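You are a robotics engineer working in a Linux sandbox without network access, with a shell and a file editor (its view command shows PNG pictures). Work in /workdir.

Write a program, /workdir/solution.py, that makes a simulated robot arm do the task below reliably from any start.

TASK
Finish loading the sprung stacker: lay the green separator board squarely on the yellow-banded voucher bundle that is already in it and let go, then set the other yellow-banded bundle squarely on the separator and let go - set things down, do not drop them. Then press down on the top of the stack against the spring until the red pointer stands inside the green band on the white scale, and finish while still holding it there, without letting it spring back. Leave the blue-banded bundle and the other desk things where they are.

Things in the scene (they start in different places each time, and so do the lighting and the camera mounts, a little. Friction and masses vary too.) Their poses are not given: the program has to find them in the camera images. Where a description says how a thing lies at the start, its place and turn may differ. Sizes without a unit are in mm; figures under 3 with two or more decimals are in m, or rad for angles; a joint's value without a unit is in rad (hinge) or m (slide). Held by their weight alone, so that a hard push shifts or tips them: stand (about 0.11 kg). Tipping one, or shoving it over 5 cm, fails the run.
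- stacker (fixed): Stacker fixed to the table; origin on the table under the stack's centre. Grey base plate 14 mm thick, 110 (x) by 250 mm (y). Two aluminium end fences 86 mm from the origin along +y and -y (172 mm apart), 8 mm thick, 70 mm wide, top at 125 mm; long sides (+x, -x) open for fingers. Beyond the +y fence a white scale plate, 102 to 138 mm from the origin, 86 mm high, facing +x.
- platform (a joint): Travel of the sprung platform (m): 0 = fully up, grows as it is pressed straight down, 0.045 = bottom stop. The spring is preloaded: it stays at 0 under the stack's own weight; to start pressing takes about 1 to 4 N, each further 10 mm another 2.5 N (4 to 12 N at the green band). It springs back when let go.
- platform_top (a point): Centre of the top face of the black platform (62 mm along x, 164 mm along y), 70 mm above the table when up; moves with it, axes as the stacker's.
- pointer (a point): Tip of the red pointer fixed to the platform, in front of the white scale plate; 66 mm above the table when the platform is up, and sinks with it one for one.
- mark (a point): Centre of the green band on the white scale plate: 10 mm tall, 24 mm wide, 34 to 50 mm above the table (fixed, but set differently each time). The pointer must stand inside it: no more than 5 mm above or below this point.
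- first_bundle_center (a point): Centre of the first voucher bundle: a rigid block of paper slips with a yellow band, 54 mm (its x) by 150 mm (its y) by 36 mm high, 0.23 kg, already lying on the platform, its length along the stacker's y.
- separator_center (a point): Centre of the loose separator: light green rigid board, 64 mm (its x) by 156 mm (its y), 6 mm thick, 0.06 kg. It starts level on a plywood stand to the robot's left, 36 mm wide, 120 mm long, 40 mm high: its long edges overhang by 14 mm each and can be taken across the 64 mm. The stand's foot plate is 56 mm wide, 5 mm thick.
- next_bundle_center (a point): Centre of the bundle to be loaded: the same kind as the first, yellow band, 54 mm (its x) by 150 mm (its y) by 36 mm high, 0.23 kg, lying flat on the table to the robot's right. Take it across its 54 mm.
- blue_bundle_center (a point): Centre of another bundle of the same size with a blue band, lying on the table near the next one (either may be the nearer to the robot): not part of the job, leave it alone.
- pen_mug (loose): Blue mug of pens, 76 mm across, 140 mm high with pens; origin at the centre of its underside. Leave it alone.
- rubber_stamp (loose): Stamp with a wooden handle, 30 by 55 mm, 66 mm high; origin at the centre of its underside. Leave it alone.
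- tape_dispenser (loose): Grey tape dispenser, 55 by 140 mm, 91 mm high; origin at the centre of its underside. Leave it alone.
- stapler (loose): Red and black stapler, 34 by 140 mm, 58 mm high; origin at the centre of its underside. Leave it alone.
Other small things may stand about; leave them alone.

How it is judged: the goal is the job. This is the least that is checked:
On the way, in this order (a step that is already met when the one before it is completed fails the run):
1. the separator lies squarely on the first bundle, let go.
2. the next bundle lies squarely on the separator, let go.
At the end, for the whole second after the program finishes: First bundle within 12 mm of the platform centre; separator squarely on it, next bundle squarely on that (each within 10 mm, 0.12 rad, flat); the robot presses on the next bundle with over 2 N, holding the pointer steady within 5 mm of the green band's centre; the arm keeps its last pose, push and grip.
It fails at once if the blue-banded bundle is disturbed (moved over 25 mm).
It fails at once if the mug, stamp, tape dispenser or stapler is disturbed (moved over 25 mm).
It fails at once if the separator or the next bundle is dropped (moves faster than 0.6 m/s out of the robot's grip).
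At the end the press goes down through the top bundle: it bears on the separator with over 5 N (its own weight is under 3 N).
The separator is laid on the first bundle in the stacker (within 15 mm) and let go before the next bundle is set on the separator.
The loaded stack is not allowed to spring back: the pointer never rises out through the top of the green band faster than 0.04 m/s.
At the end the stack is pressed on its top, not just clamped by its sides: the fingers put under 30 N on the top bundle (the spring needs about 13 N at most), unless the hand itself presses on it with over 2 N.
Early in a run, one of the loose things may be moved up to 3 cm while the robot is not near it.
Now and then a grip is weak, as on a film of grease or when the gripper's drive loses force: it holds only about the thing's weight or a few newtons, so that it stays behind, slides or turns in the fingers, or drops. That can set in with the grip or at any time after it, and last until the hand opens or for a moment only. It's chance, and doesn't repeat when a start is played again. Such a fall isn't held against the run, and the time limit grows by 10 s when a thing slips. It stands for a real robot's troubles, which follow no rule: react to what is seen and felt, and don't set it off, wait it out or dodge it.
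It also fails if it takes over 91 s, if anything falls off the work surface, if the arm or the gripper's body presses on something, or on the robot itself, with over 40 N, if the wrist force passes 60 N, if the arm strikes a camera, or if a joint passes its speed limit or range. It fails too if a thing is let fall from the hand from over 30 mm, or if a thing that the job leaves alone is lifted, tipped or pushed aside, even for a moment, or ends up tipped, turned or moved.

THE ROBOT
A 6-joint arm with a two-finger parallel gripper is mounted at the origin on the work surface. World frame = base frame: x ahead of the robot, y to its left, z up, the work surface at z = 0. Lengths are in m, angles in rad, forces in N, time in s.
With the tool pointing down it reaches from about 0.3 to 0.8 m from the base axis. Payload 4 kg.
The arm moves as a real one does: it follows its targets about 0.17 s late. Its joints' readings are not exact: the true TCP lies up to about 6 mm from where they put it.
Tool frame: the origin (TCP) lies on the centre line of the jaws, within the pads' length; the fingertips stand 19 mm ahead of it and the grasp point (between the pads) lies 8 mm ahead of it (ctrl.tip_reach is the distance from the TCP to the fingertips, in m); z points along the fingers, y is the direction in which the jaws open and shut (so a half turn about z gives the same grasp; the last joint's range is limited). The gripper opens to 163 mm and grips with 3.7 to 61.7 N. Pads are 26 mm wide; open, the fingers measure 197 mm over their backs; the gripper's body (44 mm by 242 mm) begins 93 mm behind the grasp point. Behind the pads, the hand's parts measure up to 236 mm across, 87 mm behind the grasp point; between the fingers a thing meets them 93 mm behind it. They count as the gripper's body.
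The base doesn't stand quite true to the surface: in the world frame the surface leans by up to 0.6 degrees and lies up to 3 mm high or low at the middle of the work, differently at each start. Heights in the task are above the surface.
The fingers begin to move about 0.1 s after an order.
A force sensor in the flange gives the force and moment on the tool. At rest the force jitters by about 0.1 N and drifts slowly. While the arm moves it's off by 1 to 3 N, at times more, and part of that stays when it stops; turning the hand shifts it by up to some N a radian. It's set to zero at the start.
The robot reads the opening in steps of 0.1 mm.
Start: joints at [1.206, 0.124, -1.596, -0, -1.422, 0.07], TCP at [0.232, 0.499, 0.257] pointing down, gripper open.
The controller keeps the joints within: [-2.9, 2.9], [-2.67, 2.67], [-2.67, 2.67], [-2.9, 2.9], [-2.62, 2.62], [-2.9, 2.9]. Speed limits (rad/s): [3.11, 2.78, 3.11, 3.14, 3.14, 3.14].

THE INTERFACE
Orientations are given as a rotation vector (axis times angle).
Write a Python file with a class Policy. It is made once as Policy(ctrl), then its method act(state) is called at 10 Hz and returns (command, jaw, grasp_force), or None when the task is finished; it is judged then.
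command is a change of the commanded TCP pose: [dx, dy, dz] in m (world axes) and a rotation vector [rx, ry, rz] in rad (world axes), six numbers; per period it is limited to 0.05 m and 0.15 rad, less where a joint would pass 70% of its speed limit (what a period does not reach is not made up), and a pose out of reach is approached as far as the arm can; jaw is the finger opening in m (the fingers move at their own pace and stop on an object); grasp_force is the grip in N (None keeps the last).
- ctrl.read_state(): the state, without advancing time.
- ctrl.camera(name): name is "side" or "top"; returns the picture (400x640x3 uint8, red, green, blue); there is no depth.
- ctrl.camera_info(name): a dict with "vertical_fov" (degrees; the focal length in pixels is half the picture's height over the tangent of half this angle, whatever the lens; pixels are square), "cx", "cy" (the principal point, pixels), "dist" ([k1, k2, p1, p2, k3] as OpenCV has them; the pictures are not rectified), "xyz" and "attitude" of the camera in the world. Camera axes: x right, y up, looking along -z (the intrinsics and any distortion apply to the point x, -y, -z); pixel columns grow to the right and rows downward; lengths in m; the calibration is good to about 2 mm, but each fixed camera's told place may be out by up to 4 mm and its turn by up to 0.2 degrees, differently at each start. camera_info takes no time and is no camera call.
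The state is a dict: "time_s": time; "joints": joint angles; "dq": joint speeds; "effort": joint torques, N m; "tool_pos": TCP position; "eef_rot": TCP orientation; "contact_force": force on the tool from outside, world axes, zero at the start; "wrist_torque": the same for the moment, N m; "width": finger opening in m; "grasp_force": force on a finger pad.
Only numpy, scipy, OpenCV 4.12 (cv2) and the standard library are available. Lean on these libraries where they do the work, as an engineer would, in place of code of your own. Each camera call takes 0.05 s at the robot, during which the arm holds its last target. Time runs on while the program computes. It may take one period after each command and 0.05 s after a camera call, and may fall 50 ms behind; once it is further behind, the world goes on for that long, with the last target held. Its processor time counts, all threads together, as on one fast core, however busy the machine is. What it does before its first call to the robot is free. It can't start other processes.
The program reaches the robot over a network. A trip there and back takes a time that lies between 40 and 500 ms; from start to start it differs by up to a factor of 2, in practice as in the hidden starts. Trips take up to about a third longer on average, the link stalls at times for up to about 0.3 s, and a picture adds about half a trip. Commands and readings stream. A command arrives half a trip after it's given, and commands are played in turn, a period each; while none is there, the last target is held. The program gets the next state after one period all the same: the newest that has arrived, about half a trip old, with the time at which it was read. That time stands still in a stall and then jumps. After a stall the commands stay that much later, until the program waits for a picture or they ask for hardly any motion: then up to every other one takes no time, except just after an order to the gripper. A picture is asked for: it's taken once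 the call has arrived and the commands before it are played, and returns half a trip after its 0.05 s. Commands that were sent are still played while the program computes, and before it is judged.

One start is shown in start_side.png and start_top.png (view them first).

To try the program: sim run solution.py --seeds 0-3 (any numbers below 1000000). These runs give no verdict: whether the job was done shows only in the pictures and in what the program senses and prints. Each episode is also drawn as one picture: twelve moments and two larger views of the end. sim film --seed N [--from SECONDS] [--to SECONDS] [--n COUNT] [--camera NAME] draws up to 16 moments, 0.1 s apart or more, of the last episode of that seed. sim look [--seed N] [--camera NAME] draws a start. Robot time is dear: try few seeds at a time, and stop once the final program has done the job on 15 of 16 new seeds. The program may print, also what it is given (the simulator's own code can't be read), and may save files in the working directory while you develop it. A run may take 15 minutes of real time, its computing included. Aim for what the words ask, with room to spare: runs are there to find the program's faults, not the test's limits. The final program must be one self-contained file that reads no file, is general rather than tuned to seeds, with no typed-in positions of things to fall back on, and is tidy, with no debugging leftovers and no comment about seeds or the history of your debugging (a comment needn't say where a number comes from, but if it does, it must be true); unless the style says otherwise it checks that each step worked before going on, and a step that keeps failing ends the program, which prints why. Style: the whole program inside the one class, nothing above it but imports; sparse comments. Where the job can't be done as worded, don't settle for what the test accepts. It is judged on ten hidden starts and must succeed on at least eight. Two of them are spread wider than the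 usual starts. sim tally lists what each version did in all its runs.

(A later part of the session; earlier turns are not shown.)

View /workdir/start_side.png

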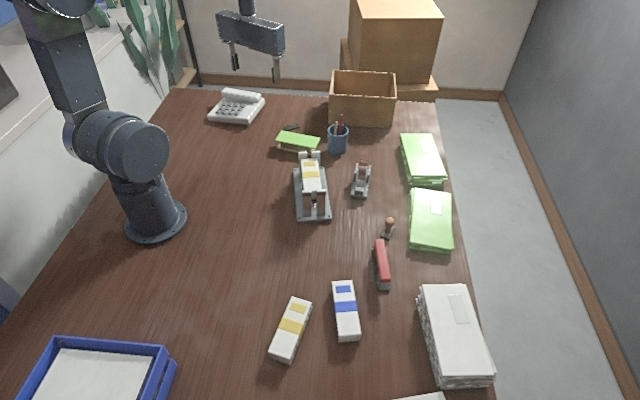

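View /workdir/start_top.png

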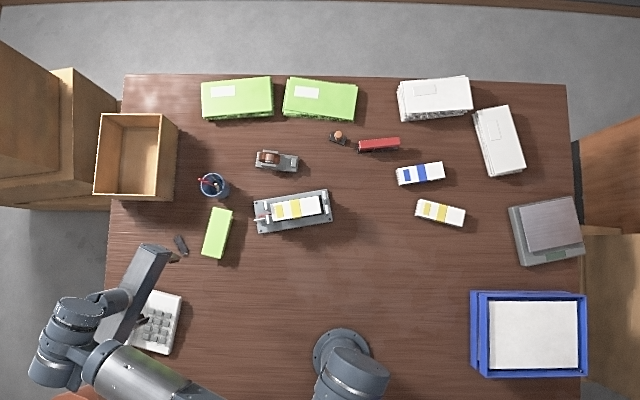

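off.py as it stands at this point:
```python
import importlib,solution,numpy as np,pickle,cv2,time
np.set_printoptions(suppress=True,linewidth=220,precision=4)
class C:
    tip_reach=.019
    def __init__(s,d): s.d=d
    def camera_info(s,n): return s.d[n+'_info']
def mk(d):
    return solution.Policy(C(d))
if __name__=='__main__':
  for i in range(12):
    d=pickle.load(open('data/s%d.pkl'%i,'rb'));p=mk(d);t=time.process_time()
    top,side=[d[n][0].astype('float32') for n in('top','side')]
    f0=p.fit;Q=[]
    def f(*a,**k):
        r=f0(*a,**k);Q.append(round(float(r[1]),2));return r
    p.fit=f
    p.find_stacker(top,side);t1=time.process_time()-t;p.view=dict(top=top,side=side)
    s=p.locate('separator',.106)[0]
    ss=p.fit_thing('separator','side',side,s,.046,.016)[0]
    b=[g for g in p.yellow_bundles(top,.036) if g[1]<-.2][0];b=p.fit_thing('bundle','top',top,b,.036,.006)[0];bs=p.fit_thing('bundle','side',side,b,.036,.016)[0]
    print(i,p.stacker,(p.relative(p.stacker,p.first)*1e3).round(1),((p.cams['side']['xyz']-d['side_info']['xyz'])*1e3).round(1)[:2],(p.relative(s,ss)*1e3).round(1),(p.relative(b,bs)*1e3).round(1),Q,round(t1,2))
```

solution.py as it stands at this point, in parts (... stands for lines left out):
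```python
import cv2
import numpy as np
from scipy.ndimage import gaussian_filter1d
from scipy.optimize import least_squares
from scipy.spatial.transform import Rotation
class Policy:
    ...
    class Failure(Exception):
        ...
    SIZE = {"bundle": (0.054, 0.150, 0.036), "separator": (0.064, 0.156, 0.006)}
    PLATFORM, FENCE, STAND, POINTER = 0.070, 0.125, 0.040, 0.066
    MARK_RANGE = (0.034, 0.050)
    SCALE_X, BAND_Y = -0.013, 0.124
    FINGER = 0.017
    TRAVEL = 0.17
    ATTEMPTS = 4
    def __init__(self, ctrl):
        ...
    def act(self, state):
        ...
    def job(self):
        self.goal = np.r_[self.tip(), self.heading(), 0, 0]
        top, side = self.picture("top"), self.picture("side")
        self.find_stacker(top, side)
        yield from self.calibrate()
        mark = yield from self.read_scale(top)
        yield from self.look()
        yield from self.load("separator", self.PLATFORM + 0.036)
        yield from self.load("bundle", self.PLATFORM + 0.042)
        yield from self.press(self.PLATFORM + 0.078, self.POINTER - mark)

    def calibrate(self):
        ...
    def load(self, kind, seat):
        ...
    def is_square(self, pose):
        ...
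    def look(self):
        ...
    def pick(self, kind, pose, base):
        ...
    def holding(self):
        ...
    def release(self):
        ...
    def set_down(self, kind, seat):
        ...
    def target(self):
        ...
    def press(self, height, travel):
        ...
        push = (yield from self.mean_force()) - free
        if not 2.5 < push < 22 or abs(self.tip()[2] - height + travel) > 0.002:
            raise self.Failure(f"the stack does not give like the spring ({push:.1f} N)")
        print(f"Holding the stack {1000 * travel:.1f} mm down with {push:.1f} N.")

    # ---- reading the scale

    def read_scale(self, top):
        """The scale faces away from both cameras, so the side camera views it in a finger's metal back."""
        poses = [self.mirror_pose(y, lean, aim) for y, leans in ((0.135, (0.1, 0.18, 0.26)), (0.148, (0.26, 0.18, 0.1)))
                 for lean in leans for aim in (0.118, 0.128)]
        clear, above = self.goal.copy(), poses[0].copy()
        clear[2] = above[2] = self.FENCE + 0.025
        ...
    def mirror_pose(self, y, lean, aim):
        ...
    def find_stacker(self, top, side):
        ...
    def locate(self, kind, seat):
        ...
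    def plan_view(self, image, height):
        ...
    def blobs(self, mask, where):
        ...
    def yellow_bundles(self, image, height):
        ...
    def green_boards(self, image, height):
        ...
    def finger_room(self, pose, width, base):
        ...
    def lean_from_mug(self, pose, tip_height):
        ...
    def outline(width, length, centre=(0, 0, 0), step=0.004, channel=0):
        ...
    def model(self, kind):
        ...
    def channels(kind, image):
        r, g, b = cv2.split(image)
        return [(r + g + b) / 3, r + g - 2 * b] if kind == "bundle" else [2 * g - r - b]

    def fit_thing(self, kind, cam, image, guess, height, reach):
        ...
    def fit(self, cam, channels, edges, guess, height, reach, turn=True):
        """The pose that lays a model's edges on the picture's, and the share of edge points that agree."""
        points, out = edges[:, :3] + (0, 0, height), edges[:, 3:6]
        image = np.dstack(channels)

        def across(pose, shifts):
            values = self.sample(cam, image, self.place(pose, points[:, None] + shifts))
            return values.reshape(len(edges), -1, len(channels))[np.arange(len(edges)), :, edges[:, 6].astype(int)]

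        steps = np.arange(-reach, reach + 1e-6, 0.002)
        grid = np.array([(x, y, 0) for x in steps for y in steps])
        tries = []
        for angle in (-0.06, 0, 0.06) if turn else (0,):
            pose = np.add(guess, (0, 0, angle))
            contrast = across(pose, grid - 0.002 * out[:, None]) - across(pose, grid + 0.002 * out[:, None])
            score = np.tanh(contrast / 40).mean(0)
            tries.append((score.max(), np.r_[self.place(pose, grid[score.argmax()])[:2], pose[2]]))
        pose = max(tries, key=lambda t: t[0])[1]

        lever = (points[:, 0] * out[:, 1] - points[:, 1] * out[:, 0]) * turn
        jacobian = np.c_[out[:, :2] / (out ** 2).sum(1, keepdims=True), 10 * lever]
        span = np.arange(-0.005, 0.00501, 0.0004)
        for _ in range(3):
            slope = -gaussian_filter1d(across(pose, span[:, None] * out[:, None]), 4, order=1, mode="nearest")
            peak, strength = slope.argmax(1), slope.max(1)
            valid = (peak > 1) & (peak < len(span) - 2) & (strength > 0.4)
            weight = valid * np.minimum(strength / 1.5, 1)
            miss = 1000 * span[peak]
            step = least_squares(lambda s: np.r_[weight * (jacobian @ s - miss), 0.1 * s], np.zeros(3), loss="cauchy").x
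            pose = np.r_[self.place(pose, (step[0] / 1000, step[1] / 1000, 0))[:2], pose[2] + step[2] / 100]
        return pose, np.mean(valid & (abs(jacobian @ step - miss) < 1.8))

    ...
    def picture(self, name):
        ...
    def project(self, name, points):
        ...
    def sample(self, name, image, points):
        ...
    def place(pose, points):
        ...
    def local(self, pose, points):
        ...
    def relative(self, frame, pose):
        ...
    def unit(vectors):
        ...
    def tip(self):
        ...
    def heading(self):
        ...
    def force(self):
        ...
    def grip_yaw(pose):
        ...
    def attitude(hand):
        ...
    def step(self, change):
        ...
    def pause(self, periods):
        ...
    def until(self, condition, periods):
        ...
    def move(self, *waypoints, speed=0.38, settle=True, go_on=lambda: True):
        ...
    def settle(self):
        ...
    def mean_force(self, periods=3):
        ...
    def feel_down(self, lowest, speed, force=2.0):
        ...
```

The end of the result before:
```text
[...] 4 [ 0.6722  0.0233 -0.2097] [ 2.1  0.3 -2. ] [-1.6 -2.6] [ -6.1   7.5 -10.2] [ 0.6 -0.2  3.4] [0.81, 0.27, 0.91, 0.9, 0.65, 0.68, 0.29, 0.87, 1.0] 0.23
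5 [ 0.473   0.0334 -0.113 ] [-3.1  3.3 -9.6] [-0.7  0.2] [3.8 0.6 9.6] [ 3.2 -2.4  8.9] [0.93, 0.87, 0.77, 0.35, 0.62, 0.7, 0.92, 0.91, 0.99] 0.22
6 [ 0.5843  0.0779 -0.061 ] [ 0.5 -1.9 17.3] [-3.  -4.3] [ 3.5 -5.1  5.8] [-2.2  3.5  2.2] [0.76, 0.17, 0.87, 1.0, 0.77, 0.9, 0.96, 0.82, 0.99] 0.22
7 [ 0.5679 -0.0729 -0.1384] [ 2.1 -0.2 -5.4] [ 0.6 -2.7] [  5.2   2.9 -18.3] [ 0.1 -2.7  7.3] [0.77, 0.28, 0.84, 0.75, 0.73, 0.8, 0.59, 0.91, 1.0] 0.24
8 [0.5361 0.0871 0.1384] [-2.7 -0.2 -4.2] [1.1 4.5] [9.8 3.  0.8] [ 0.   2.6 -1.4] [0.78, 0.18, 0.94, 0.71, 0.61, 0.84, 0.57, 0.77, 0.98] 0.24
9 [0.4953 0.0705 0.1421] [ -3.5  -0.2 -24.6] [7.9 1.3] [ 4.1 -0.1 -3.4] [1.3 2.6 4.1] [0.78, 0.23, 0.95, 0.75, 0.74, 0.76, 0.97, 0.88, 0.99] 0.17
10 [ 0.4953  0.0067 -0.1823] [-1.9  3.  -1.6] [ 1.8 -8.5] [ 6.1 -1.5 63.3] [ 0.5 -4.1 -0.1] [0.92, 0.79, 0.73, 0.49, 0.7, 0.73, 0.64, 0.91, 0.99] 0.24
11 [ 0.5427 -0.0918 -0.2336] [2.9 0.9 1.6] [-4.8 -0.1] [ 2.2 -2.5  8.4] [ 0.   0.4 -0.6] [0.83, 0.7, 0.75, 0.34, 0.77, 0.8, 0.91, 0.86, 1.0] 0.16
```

```bash
cd /workdir; sed -i 's/else \[2 \* g - r - b\]/else [g]/' solution.py; python3 off.py
cat > devtail.py <<'E'

import pickle
Base=Policy
class Policy(Base):
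    def __init__(s,ctrl):
        s.rec=dict(pics=[],log=[],fits=[],side_info=ctrl.camera_info('side'),top_info=ctrl.camera_info('top'))
        Base.__init__(s,ctrl)
        for n in ('calibrate','read_scale','look','pick','set_down','press','feel_down'): s.wrap(n)
    def wrap(s,n):
        f=getattr(s,n)
        def g(*a,**k):
            r=yield from f(*a,**k)
            print('%.1f %s -> %s'%(s.state['time_s'],n,np.round(r,4) if r is not None else None), (s.offset*1e3).round(1) if n=='calibrate' else '')
            return r
        setattr(s,n,g)
    def picture(s,n):
        im=Base.picture(s,n); s.rec['pics'].append((n,im.astype('uint8'),s.state,s.offset.copy())); return im
    def fit(s,cam,ch,e,guess,h,*a,**k):
        r=Base.fit(s,cam,ch,e,guess,h,*a,**k)
        s.rec['fits'].append((len(s.rec['pics']),cam,e,np.array(guess),h,r,s.cams[cam]['xyz'].copy()))
        if len(s.rec['pics'])>2: print('   fit',cam,(s.relative(guess,r[0])*1e3).round(1),round(r[1],2))
        return r
    def is_square(s,p):
        print('   SQUARE',(s.relative(s.below,p)*1e3).round(1)); return Base.is_square(s,p)
    def act(s,st):
        s.rec['log'].append((st,getattr(s,'goal',None)))
        r=None
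        try: r=Base.act(s,st)
        finally:
          if r is None:
            for k in('stacker','first','cams','offset','shots'): s.rec[k]=getattr(s,k,None)
            pickle.dump(s.rec,open('data/run_last_%.4f.pkl'%(s.rec['top_info']['xyz'][0]+10*s.rec['top_info']['xyz'][1]),'wb'))
            print('KEY %.4f'%(s.rec['top_info']['xyz'][0]+10*s.rec['top_info']['xyz'][1]))
        return r
E
cat > go.sh <<'E'
cat solution.py devtail.py $2 > dev.py; sim run dev.py --seeds $1 | tee out.txt
python3 - <<'F'
import re,os
t=open('/workdir/out.txt').read()
for blk in re.split(r'(?m)^(?=seed \d+: )',t):
    m=re.match(r'seed (\d+):.*?KEY (\S+)',blk,re.S)
    if m: os.rename('data/run_last_%s.pkl'%m[2],'data/run%s.pkl'%m[1])
F
E
bash go.sh 2
```

```text
0 [ 0.6416 -0.1027 -0.2424] [  0.3   3.3 -19.3] [4.5 0.1] [0.8 1.9 0.5] [-0.4 -0.6 -2.4] [0.8, 0.3, 0.94, 0.89, 0.82, 0.98, 0.62, 0.93, 0.96] 0.17
1 [ 0.6033 -0.0294  0.2253] [ 0.  -2.7  5.3] [-4.4 11.5] [  0.1  -0.5 -11.6] [ -1.    3.7 -11.2] [0.77, 0.3, 0.94, 0.84, 0.68, 1.0, 0.66, 0.8, 0.78] 0.14
2 [ 0.5052  0.0554 -0.2071] [ -2.1   0.7 -10.4] [0.9 0.1] [ 3.7 -0.2 34.8] [ 1.8 -0.3  5.3] [0.77, 0.23, 0.93, 0.73, 0.65, 0.52, 0.76, 0.87, 1.0] 0.16
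3 [ 0.586  -0.0543  0.0405] [ 2.  -2.6  8.6] [0.2 2. ] [-2.6 -0.5 13.4] [-0.5  2.4  2.4] [0.75, 0.26, 0.89, 0.57, 0.79, 0.96, 0.69, 0.94, 1.0] 0.18
4 [ 0.6722  0.0233 -0.2097] [ 2.1  0.3 -2. ] [-1.6 -2.6] [ 1.1  3.1 -7.5] [ 0.6 -0.2  3.4] [0.81, 0.27, 0.91, 0.9, 0.65, 0.94, 0.68, 0.87, 1.0] 0.16
5 [ 0.473   0.0334 -0.113 ] [-3.1  3.3 -9.6] [-0.7  0.2] [ 3.7  2.9 33.8] [ 3.2 -2.4  8.9] [0.93, 0.87, 0.77, 0.35, 0.62, 0.79, 0.54, 0.91, 0.99] 0.15
6 [ 0.5843  0.0779 -0.061 ] [ 0.5 -1.9 17.3] [-3.  -4.3] [  2.8  -2.8 -22.5] [-2.2  3.5  2.2] [0.76, 0.17, 0.87, 1.0, 0.77, 0.81, 0.58, 0.82, 0.99] 0.18
7 [ 0.5679 -0.0729 -0.1384] [ 2.1 -0.2 -5.4] [ 0.6 -2.7] [ 2.9  0.8 28.8] [ 0.1 -2.7  7.3] [0.77, 0.28, 0.84, 0.75, 0.73, 0.99, 0.53, 0.91, 1.0] 0.21
8 [0.5361 0.0871 0.1384] [-2.7 -0.2 -4.2] [1.1 4.5] [-0.6 -0.   0.9] [ 0.   2.6 -1.4] [0.78, 0.18, 0.94, 0.71, 0.61, 0.64, 0.57, 0.77, 0.98] 0.2
9 [0.4953 0.0705 0.1421] [ -3.5  -0.2 -24.6] [7.9 1.3] [2.5 1.5 7.7] [1.3 2.6 4.1] [0.78, 0.23, 0.95, 0.75, 0.74, 0.91, 0.61, 0.88, 0.99] 0.2
10 [ 0.4953  0.0067 -0.1823] [-1.9  3.  -1.6] [ 1.8 -8.5] [ 6.4  0.7 -6.5] [ 0.5 -4.1 -0.1] [0.92, 0.79, 0.73, 0.49, 0.7, 0.74, 0.52, 0.91, 0.99] 0.22
11 [ 0.5427 -0.0918 -0.2336] [2.9 0.9 1.6] [-4.8 -0.1] [0.5 0.2 6.5] [ 0.   0.4 -0.6] [0.83, 0.7, 0.75, 0.34, 0.77, 0.99, 0.77, 0.86, 1.0] 0.16
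seed 2: stopped at 26.55 s: the program stopped with an error, or used up its computing time (26.55 s, 0.19 s of it while the program computed)
  peaks (forces smoothed over 0.04 s; joint_speed as a share of its limit): {'wrist_N': 11.9, 'joint_speed': 0.39}
  printed:
    Traceback (most recent call last):
      File "/workdir/dev.py", line 517, in act
        try: r=Base.act(s,st)
               ~~~~~~~~^^^^^^
      File "/workdir/dev.py", line 42, in act
        return next(self.script, None)
      File "/workdir/dev.py", line 56, in job
        yield from self.load("separator", self.PLATFORM + 0.036)
      File "/workdir/dev.py", line 95, in load
        if (yield from self.pick(kind, pose, base)):
            ^^^^^^^^^^^^^^^^^^^^^^^^^^^^^^^^^^^^^^
      File "/workdir/dev.py", line 502, in g
        print('%.1f %s -> %s'%(s.state['time_s'],n,np.round(r,4) if r is not None else None), (s.offset*1e3).round(1) if n=='calibrate' else '')
                                                   ~~~~~~~~^^^^^
    numpy._core._exceptions._UFuncOutputCastingError: Cannot cast ufunc 'multiply' output from dtype('float64') to dtype('bool') with casting rule 'same_kind'
    5.9 feel_down -> 0.1021 
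       fit side [7.2 2.9 0. ] 0.97
    8.1 calibrate -> None [-7.6 -1.3 -3.9]
    18.8 read_scale -> 0.042 
    21.5 look -> None 
       fit top [  4.1   1.2 -42. ] 0.64
    26.0 feel_down -> None 
    KEY 1.2996
seed 2 drawn, picture: /workdir/pics/film_19_2.png
1 run
```

```bash
cd /workdir; sed -i 's/np.round(r,4) if r/np.round(float(r),4) if r/' devtail.py
cat > fshow.py <<'E'
from off import *
import sys
T=[]
for sd in sys.argv[1:]:
  d=pickle.load(open('data/run%s.pkl'%sd,'rb'));p=mk(d)
  for n,cam,e,g,h,(pose,q),xyz in d['fits']:
    if n<=2: continue
    im=[x for x in d['pics'][:n] if x[0]==cam][-1][1]; p.cams[cam]['xyz']=xyz
    uv=p.project(cam,p.place(pose,e[:,:3]+[0,0,h]));c=uv.mean(0).round().astype(int)
    z=cv2.resize(cv2.copyMakeBorder(im,50,50,50,50,0)[c[1]+14:c[1]+86,c[0]+14:c[0]+86,::-1],None,fx=5,fy=5,interpolation=cv2.INTER_CUBIC)
    for a in (uv-c+36.5)*5: cv2.circle(z,tuple(a.astype(int)),1,(0,0,255),-1)
    cv2.putText(z,'%s %.2f'%(sd,q),(5,20),0,.6,(0,255,255),2);T.append(z)
while len(T)%5: T.append(T[0]*0)
cv2.imwrite('z.png',np.vstack([np.hstack(T[i:i+5]) for i in range(0,len(T),5)]))
E
python3 fshow.py 2
cat > mshow.py <<'E'
from off import *
import sys
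rows=[]
cm=lambda x:cv2.applyColorMap(np.clip(x,0,255).astype('uint8'),cv2.COLORMAP_JET)
for sd in sys.argv[1:]:
  d=pickle.load(open('data/run%s.pkl'%sd,'rb'));p=mk(d);p.cams=d['cams'];T=[]
  for im,tip,R in d['shots']:
    u,v=np.meshgrid(np.arange(-.03,.03,.0008),np.arange(-.09,.02,.0008))
    n=R[:,1]*np.sign(R[:,1]@(p.cams['side']['xyz']-tip))
    o=p.sample('side',im,tip+.017*n-u[...,None]*R[:,0]*np.sign(-R[0,0])+v[...,None]*R[:,2])
    F=o[...,1]-o[...,2]+.46*(o[...,1]-o[...,0]); F-=np.median(F[30:110,30:45])
    a=np.clip(o[...,::-1]*1.3,0,255).astype('uint8');cv2.rectangle(a,(21,0),(54,112),(0,0,255))
    T.append(np.hstack([a,cm(128+F*25)]))
  rows.append(np.hstack(T))
cv2.imwrite('z2.png',np.vstack(rows))
E
python3 mshow.py 2
```

View /workdir/z.png

View /workdir/z2.png

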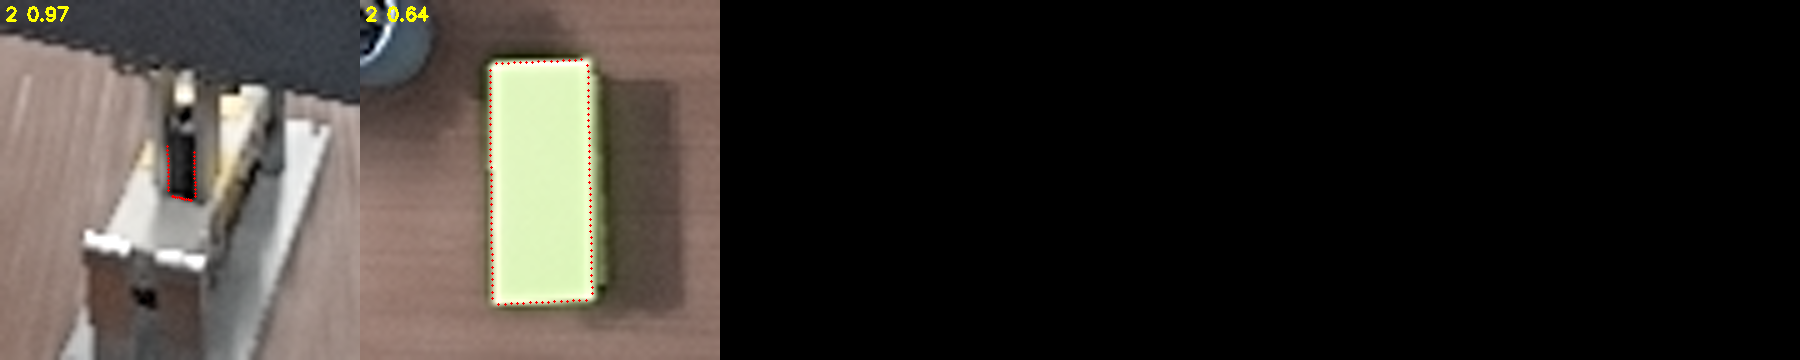

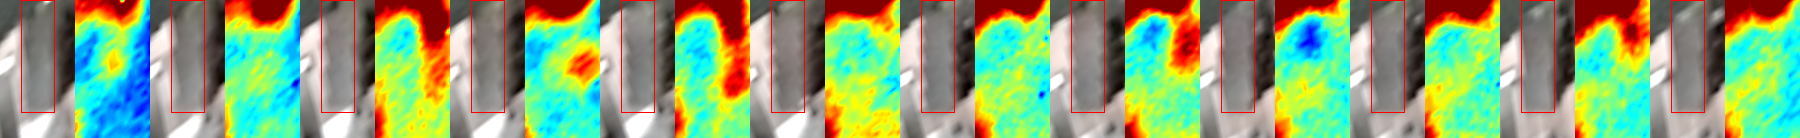

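```bash
cd /workdir; python3 - <<'E'
t=open('solution.py').read()
t=t.replace("keepdims=True), 10 * lever]","keepdims=True), 10 * lever, np.ones(len(edges))]")
t=t.replace("0.1 * s], np.zeros(3), loss","s * (0.1, 0.1, 0.1, 1)], np.zeros(4), loss")
open('solution.py','w').write(t)
E
python3 off.py | cut -c1-200; bash go.sh 1,3,8
```

```text
0 [ 0.6417 -0.1027 -0.2423] [  0.2   3.3 -21.7] [4.6 0.4] [ 2.   1.2 -2.8] [-0.4 -0.6 -1.1] [0.8, 0.26, 0.95, 0.93, 0.88, 1.0, 1.0, 0.97, 1.0] 0.24
1 [ 0.6033 -0.0294  0.2259] [ 0.1 -2.7  4.6] [-4.8 11.6] [ 0.3  0.3 -6.4] [-1.1  3.8 -6.5] [0.85, 0.33, 0.96, 0.84, 0.78, 1.0, 0.92, 0.89, 0.78] 0.2
2 [ 0.5052  0.0553 -0.2078] [-2.2  0.9 -8.7] [1.  0.8] [ 2.9  0.3 12.2] [ 1.9 -0.1  5.1] [0.79, 0.32, 0.95, 0.72, 0.76, 1.0, 0.95, 0.9, 1.0] 0.22
3 [ 0.5849 -0.0536  0.0412] [ 3.  -3.   4.6] [-0.5  2.9] [-2.1  0.1 16.1] [-1.5  2.6  3.9] [0.77, 0.28, 0.91, 0.69, 0.79, 1.0, 0.9, 0.97, 1.0] 0.24
4 [ 0.6721  0.0233 -0.21  ] [ 2.2  0.3 -2.3] [-0.8 -2.2] [  0.5   2.3 -13.4] [1.3 0.4 6. ] [0.79, 0.28, 0.92, 0.92, 0.78, 1.0, 0.97, 0.9, 0.97] 0.21
5 [ 0.4732  0.0333 -0.1154] [-3.3  3.3 -6.4] [-1.4 -0.2] [4.1 2.7 8.1] [ 2.7 -3.4  9.1] [0.92, 0.88, 0.78, 0.46, 0.74, 1.0, 0.97, 0.93, 1.0] 0.15
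6 [ 0.5843  0.0779 -0.0608] [ 0.5 -1.9 16. ] [-3.1 -4.4] [  0.7  -0.9 -20.2] [-2.1  2.7 -3. ] [0.79, 0.35, 0.87, 1.0, 0.86, 1.0, 0.92, 0.84, 0.99] 0.17
7 [ 0.5676 -0.0729 -0.1405] [ 2.4 -0.1 -4.1] [ 0.8 -2.3] [ 2.5  1.3 17.7] [ 0.3 -2.6  4.8] [0.8, 0.29, 0.9, 0.82, 0.86, 1.0, 1.0, 0.94, 1.0] 0.24
8 [0.5359 0.0867 0.1399] [-2.5  0.2 -5.8] [0.8 4.5] [-1.2  0.5 -1.2] [ 0.3  1.9 -0.1] [0.84, 0.26, 0.94, 0.81, 0.7, 1.0, 0.97, 0.85, 0.99] 0.26
9 [0.4962 0.0697 0.1381] [ -4.2   0.6 -19.7] [7.7 1.1] [2.5 2.3 1.6] [1.2 2.  1.3] [0.79, 0.31, 0.94, 0.74, 0.83, 0.96, 0.94, 0.88, 0.99] 0.24
10 [ 0.4956  0.0063 -0.1847] [-2.2  3.4  1.5] [ 1.8 -8.6] [ 5.   1.5 -4. ] [ 0.4 -4.7  0.2] [0.93, 0.89, 0.75, 0.53, 0.81, 1.0, 0.94, 0.82, 1.0] 0.18
11 [ 0.5427 -0.0918 -0.2334] [ 3.1  1.1 -1.7] [-4.2  0. ] [-0.1 -0.3  3.3] [ 0.6 -0.2 -4.5] [0.94, 0.76, 0.75, 0.38, 0.91, 1.0, 0.92, 0.76, 1.0] 0.17
seed 1: ran (58.68 s, 0.33 s of it while the program computed)
  peaks (forces smoothed over 0.04 s; joint_speed as a share of its limit): {'wrist_N': 11.52, 'joint_speed': 0.42}
  printed:
    5.6 feel_down -> 0.1018 
       fit side [-1.7  7.9  0. ] 1.0
    8.1 calibrate -> None [ 3.5 -7.3 -4.2]
    18.1 read_scale -> 0.042 
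    20.7 look -> None 
       fit top [ 0.7 -0.4 -4.1] 1.0
    25.0 feel_down -> None 
    25.4 pick -> 1.0 
       fit side [  3.1  -2.2 -16.4] 0.79
    30.9 feel_down -> 0.0982 
    32.1 set_down -> None 
    35.6 look -> None 
       fit top [ 2.  -0.3 -0.6] 0.92
       SQUARE [-1.8  0.2 -3.6]
       fit top [ -0.2  -0.2 -19.5] 0.96
    40.9 feel_down -> None 
    41.7 pick -> 1.0 
       fit side [ 2.3  3.3 -7.6] 0.8
    48.0 feel_down -> 0.1202 
    49.1 set_down -> None 
    51.5 look -> None 
       fit top [ 3.5 -0.  47.2] 0.93
       SQUARE [-0.7 -2.6 -3.6]
    54.8 feel_down -> 0.1477 
    Holding the stack 24.0 mm down with 8.5 N.
    57.3 press -> None 
    KEY 1.2157
seed 3: ran (59.87 s, 0.42 s of it while the program computed)
  peaks (forces smoothed over 0.04 s; joint_speed as a share of its limit): {'wrist_N': 7.8, 'joint_speed': 0.43}
  printed:
    5.9 feel_down -> 0.1005 
       fit side [ 1.3 -0.8  0. ] 1.0
    8.4 calibrate -> None [-1.3  0.7 -5.5]
    18.8 read_scale -> 0.042 
    21.5 look -> None 
       fit top [ 2.4 -1.   0.2] 1.0
    25.9 feel_down -> None 
    26.4 pick -> 1.0 
       fit side [ 1.2 -1.9  4.7] 0.89
    32.2 feel_down -> 0.0977 
    34.8 set_down -> None 
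    37.5 look -> None 
       fit top [ 0.7  0.7 -9.8] 0.98
       SQUARE [-0.1 -0.  -0.2]
       fit top [ 4.3  0.5 88.5] 0.94
    43.0 feel_down -> None 
    43.5 pick -> 1.0 
       fit side [ 1.  -0.3 -0.7] 0.82
    48.6 feel_down -> 0.1251 
    49.8 set_down -> None 
    52.4 look -> None 
       fit top [ 4.6  0.7 92.6] 0.91
       SQUARE [0.7 3.7 5.3]
    55.9 feel_down -> 0.1482 
    Holding the stack 24.0 mm down with 7.9 N.
    58.4 press -> None 
    KEY 1.1837
seed 8: ran (69.18 s, 0.45 s of it while the program computed)
  peaks (forces smoothed over 0.04 s; joint_speed as a share of its limit): {'wrist_N': 10.77, 'joint_speed': 0.44}
  printed:
    5.8 feel_down -> 0.1022 
       fit side [ 1.3 -0.8  0. ] 0.84
    8.2 calibrate -> None [-1.4  0.6 -3.8]
    18.5 read_scale -> 0.042 
    21.2 look -> None 
       fit top [  2.5  -0.1 -10.9] 1.0
    25.7 feel_down -> None 
    26.1 pick -> 1.0 
    The separator slipped out of the hand.
    27.4 set_down -> None 
    29.6 look -> None 
       fit top [ 2.4 -0.1  4. ] 1.0
    34.1 feel_down -> None 
    34.6 pick -> 1.0 
       fit side [  0.5  -1.2 -11.1] 0.77
    40.0 feel_down -> 0.098 
    42.6 set_down -> None 
    46.2 look -> None 
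       fit top [-0.   0.3 -3.2] 0.99
       SQUARE [ 1.  -0.7 -3.3]
       fit top [ 0.5  1.  15.1] 0.83
    51.5 feel_down -> None 
    52.5 pick -> 1.0 
       fit side [  0.4   1.5 -11.4] 0.86
    58.4 feel_down -> 0.1224 
    59.6 set_down -> None 
    62.0 look -> None 
       fit top [ -0.7   0.9 -13.2] 0.92
       SQUARE [ 1.1  0.4 -2.5]
    65.4 feel_down -> 0.1482 
    Holding the stack 24.0 mm down with 8.2 N.
    67.8 press -> None 
    KEY 1.3449
seed 1 drawn, picture: /workdir/pics/film_22_1.png
seed 3 drawn, picture: /workdir/pics/film_22_3.png
seed 8 drawn, picture: /workdir/pics/film_22_8.png
3 run
```

```bash
cd /workdir; python3 mshow.py 2 1 3 8; python3 -c "
import cv2;a=cv2.imread('z2.png');w=a.shape[1]//2;cv2.imwrite('z2.png',cv2.resize(__import__('numpy').vstack([a[:,:w],a[:,w:]]),None,fx=1.8,fy=1.8))"; python3 fshow.py 1 3 8
```

View /workdir/z2.png

View /workdir/z.png

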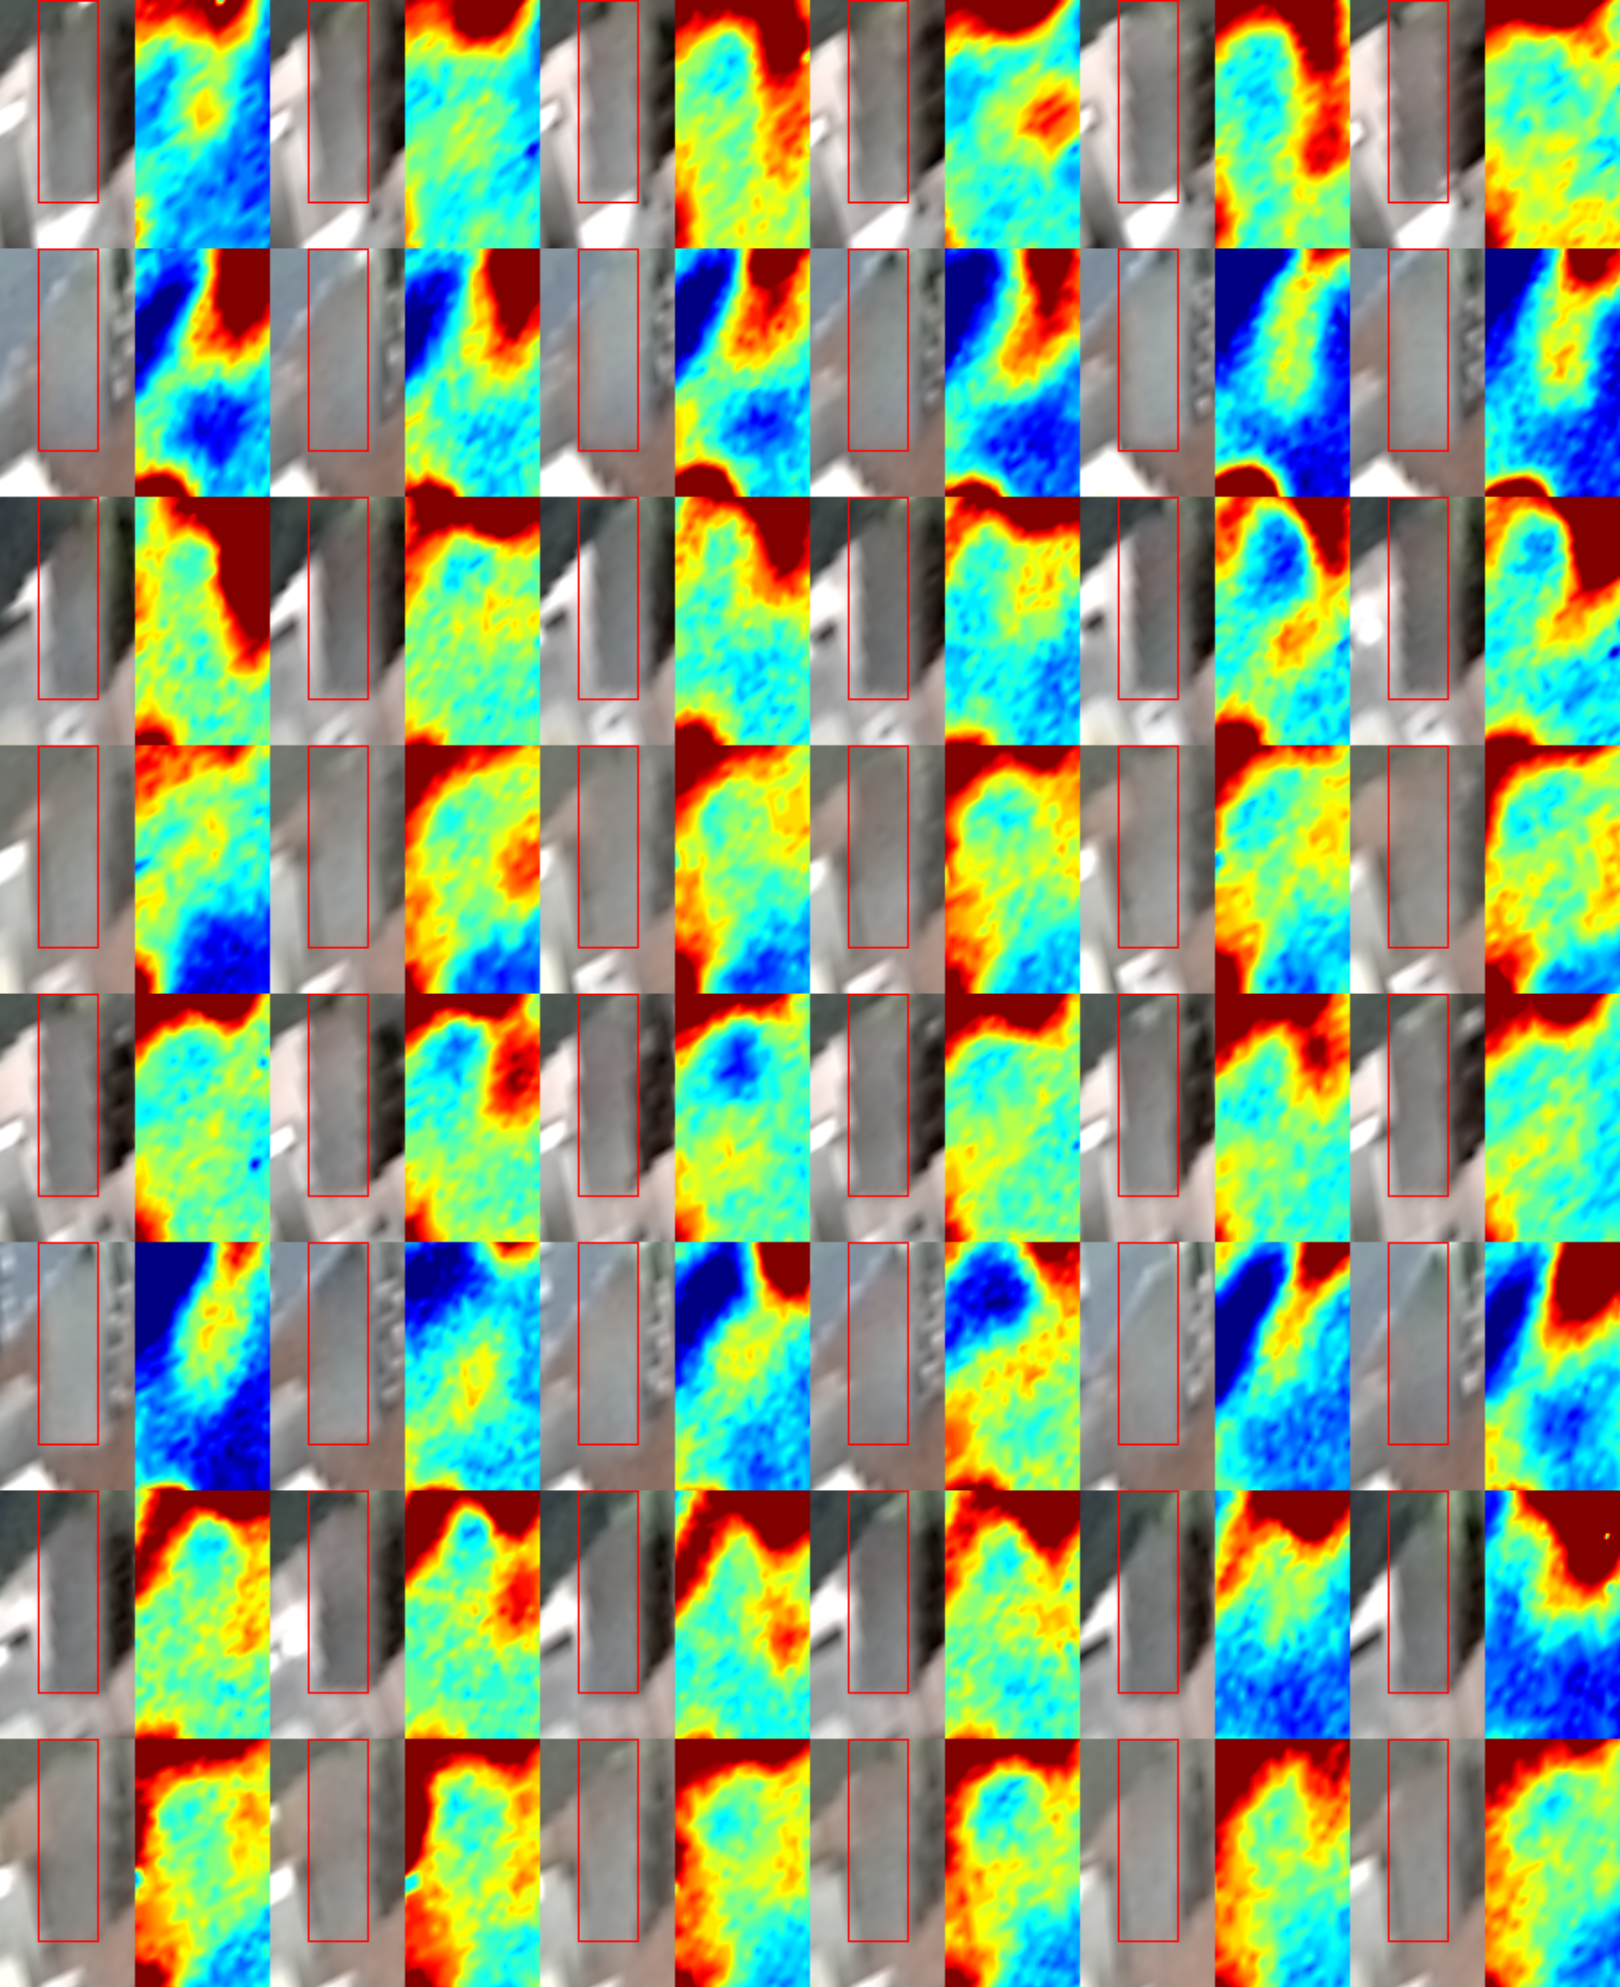

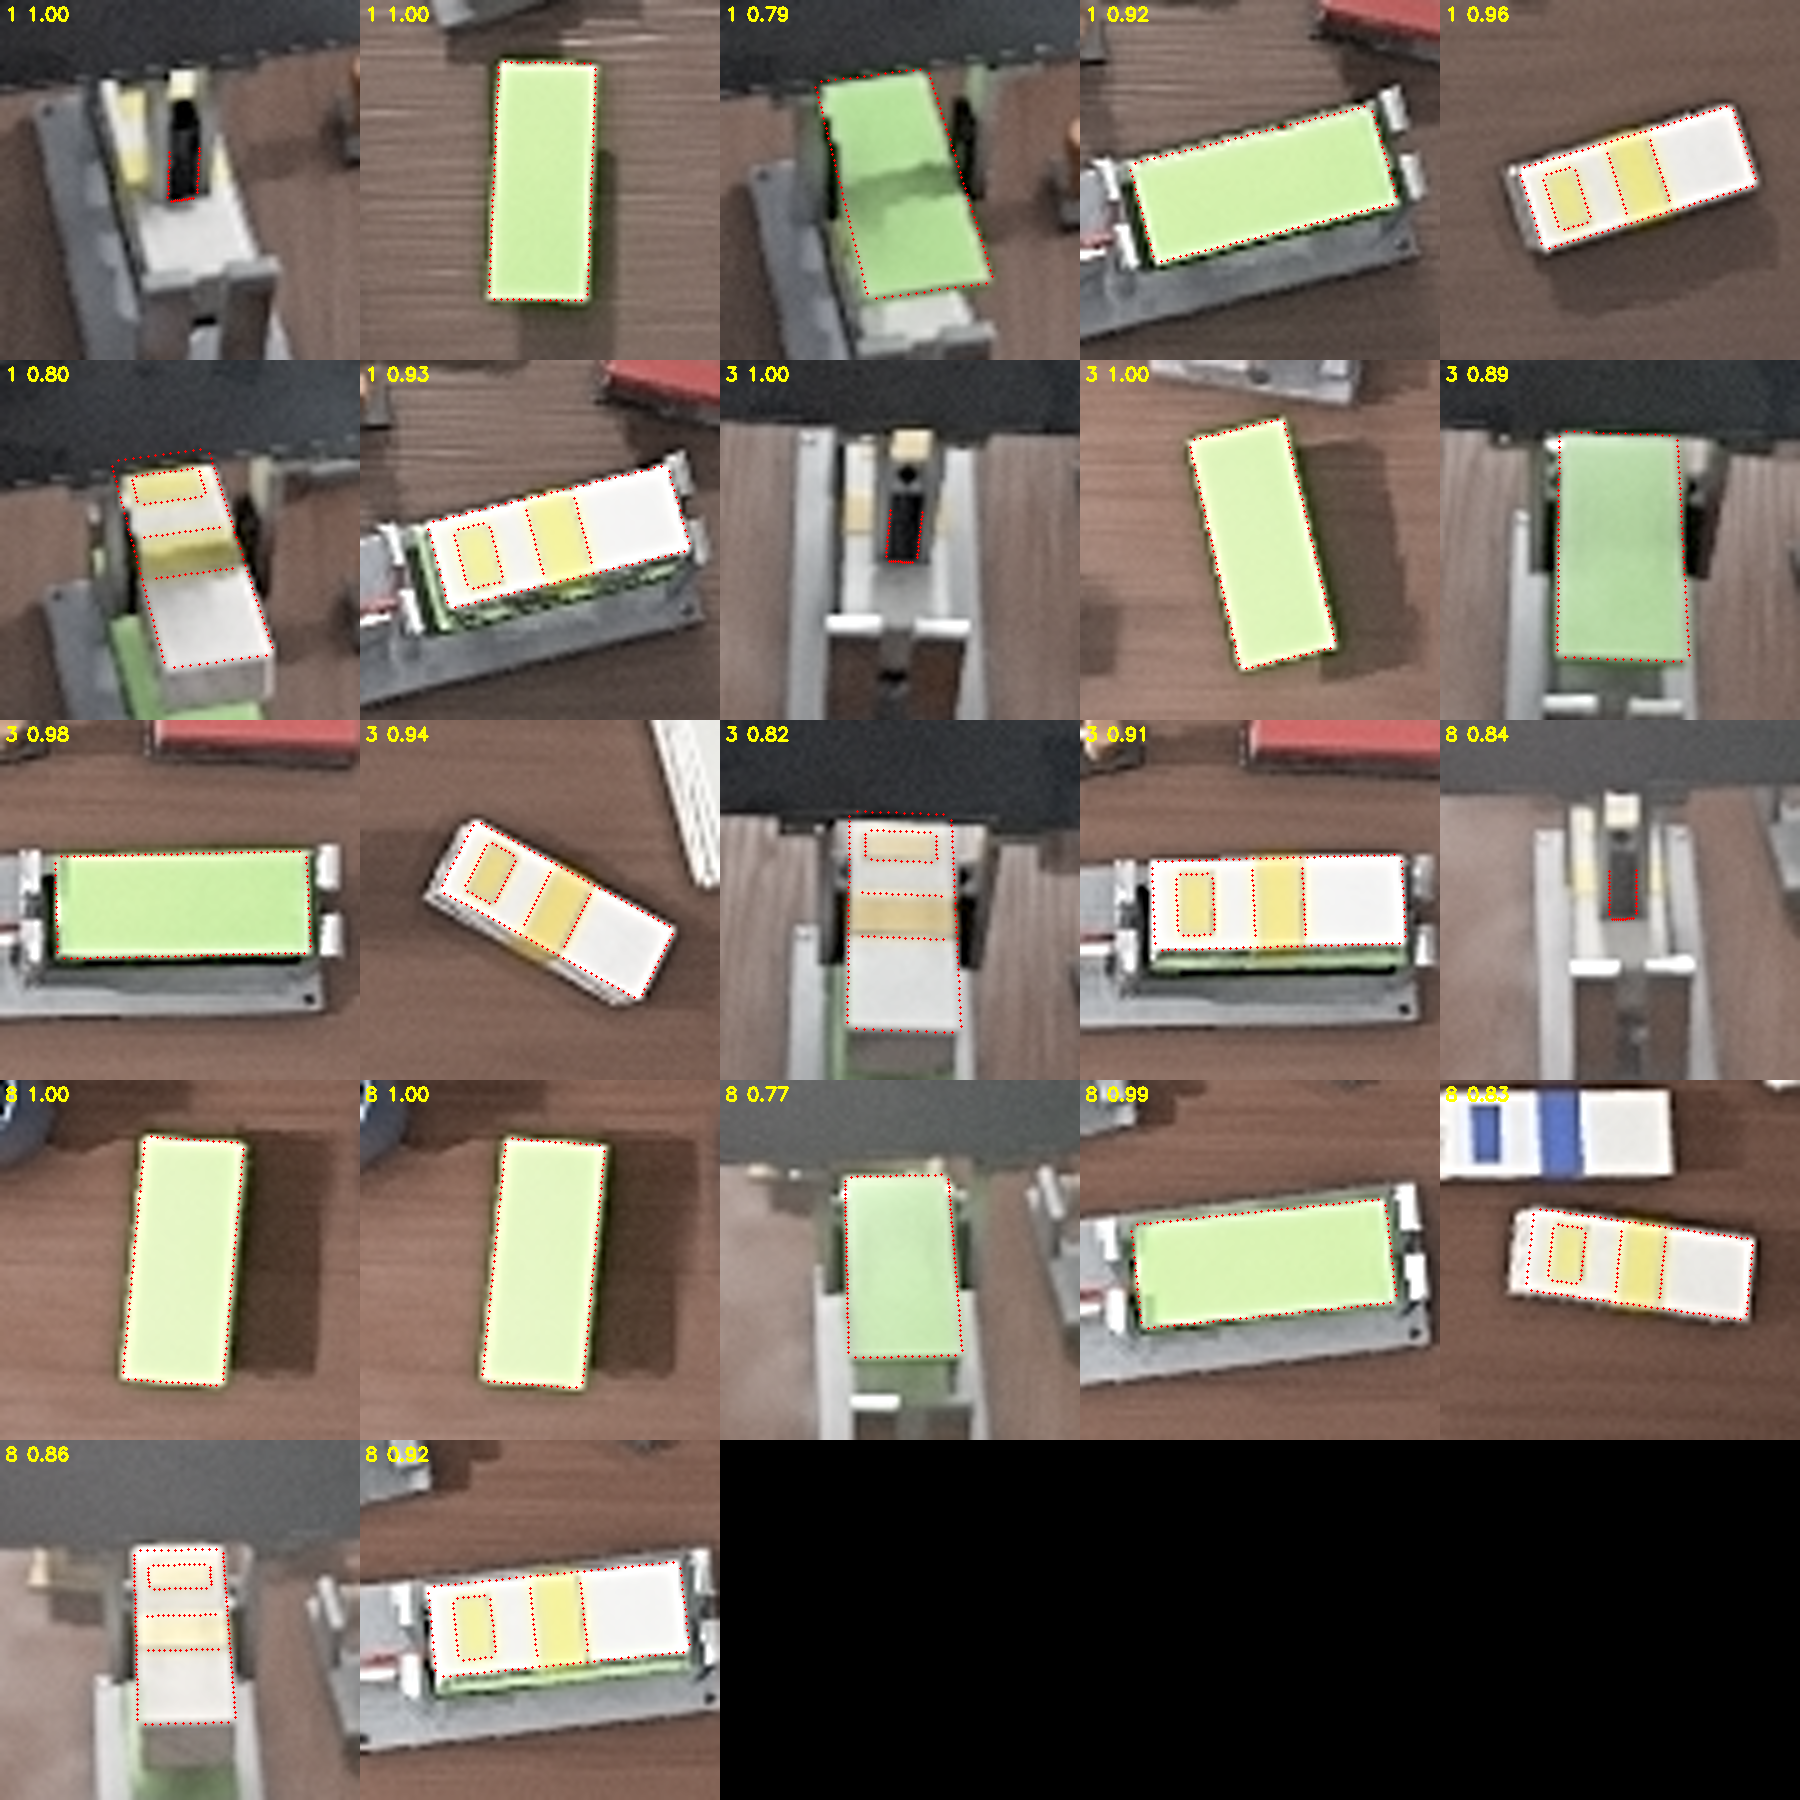

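```bash
cd /workdir; python3 -c "import matplotlib" ; cat > pool.py <<'E'
from off import *
import sys
un=lambda v:v/np.linalg.norm(v,axis=-1,keepdims=True)
def samples(d):
  p=mk(d);p.cams=d['cams'];S=d['stacker'];eye=p.local(S,p.cams['side']['xyz']);out=[]
  for im,tip,R in d['shots']:
    u,v=np.meshgrid(np.arange(-.009,.0091,.003),np.arange(-.076,-.003,.003))
    n=R[:,1]*np.sign(R[:,1]@(p.cams['side']['xyz']-tip))
    P=tip+.017*n-u[...,None]*R[:,0]*np.sign(-R[0,0])+v[...,None]*R[:,2]
    o=p.sample('side',im,P);L=p.local(S,P);nl=p.place((0,0,-S[2]),n)
    w=un(L-eye);r=w-2*(w@nl)[...,None]*nl;H=L+r*((-.013-L[...,0])/r[...,0])[...,None]
    out.append((o,L,nl,H))
  return out,eye
if __name__=='__main__':
 T=[]
 for sd in sys.argv[1:]:
  d=pickle.load(open('data/run%s.pkl'%sd,'rb'));out,eye=samples(d)
  im=np.full((440,440,3),255,'uint8')
  for z in range(0,101,10): cv2.line(im,(20+z*4,0),(20+z*4,440),(230,230,230) if z!=40 else (150,150,150))
  A=[]
  for k,(o,L,n,H) in enumerate(out):
    F=(o[...,1]-o[...,2]+.46*(o[...,1]-o[...,0]))[:,1:4].mean(1);z=H[:,2,2]*1e3
    F=F-F[(z>25)&(z<65)].mean();A.append(np.interp(np.arange(0,101),z[::-1],F[::-1],left=np.nan,right=np.nan))
    cv2.polylines(im,[np.c_[20+z*4,220-F*50].astype('int32')],False,(255,120,120) if k%2 else (120,120,255))
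  m=np.nanmean(A,0);ok=np.isfinite(m)
  cv2.polylines(im,[np.c_[20+np.arange(101)*4,220-m*50][ok].astype('int32')],False,(0,0,0),2)
  cv2.putText(im,'%s slope %.2f'%(sd,eye[0]/-eye[1]),(5,20),0,.6,(0,0,0),2);T.append(im)
 while len(T)%4: T.append(T[0]*0)
 cv2.imwrite('z.png',np.vstack([np.hstack(T[i:i+4]) for i in range(0,len(T),4)]))
E
python3 pool.py 2 1 3 8 2>/dev/null
```

View /workdir/z.png

```text
Traceback (most recent call last):
  File "<string>", line 1, in <module>
    import matplotlib
ModuleNotFoundError: No module named 'matplotlib'
```

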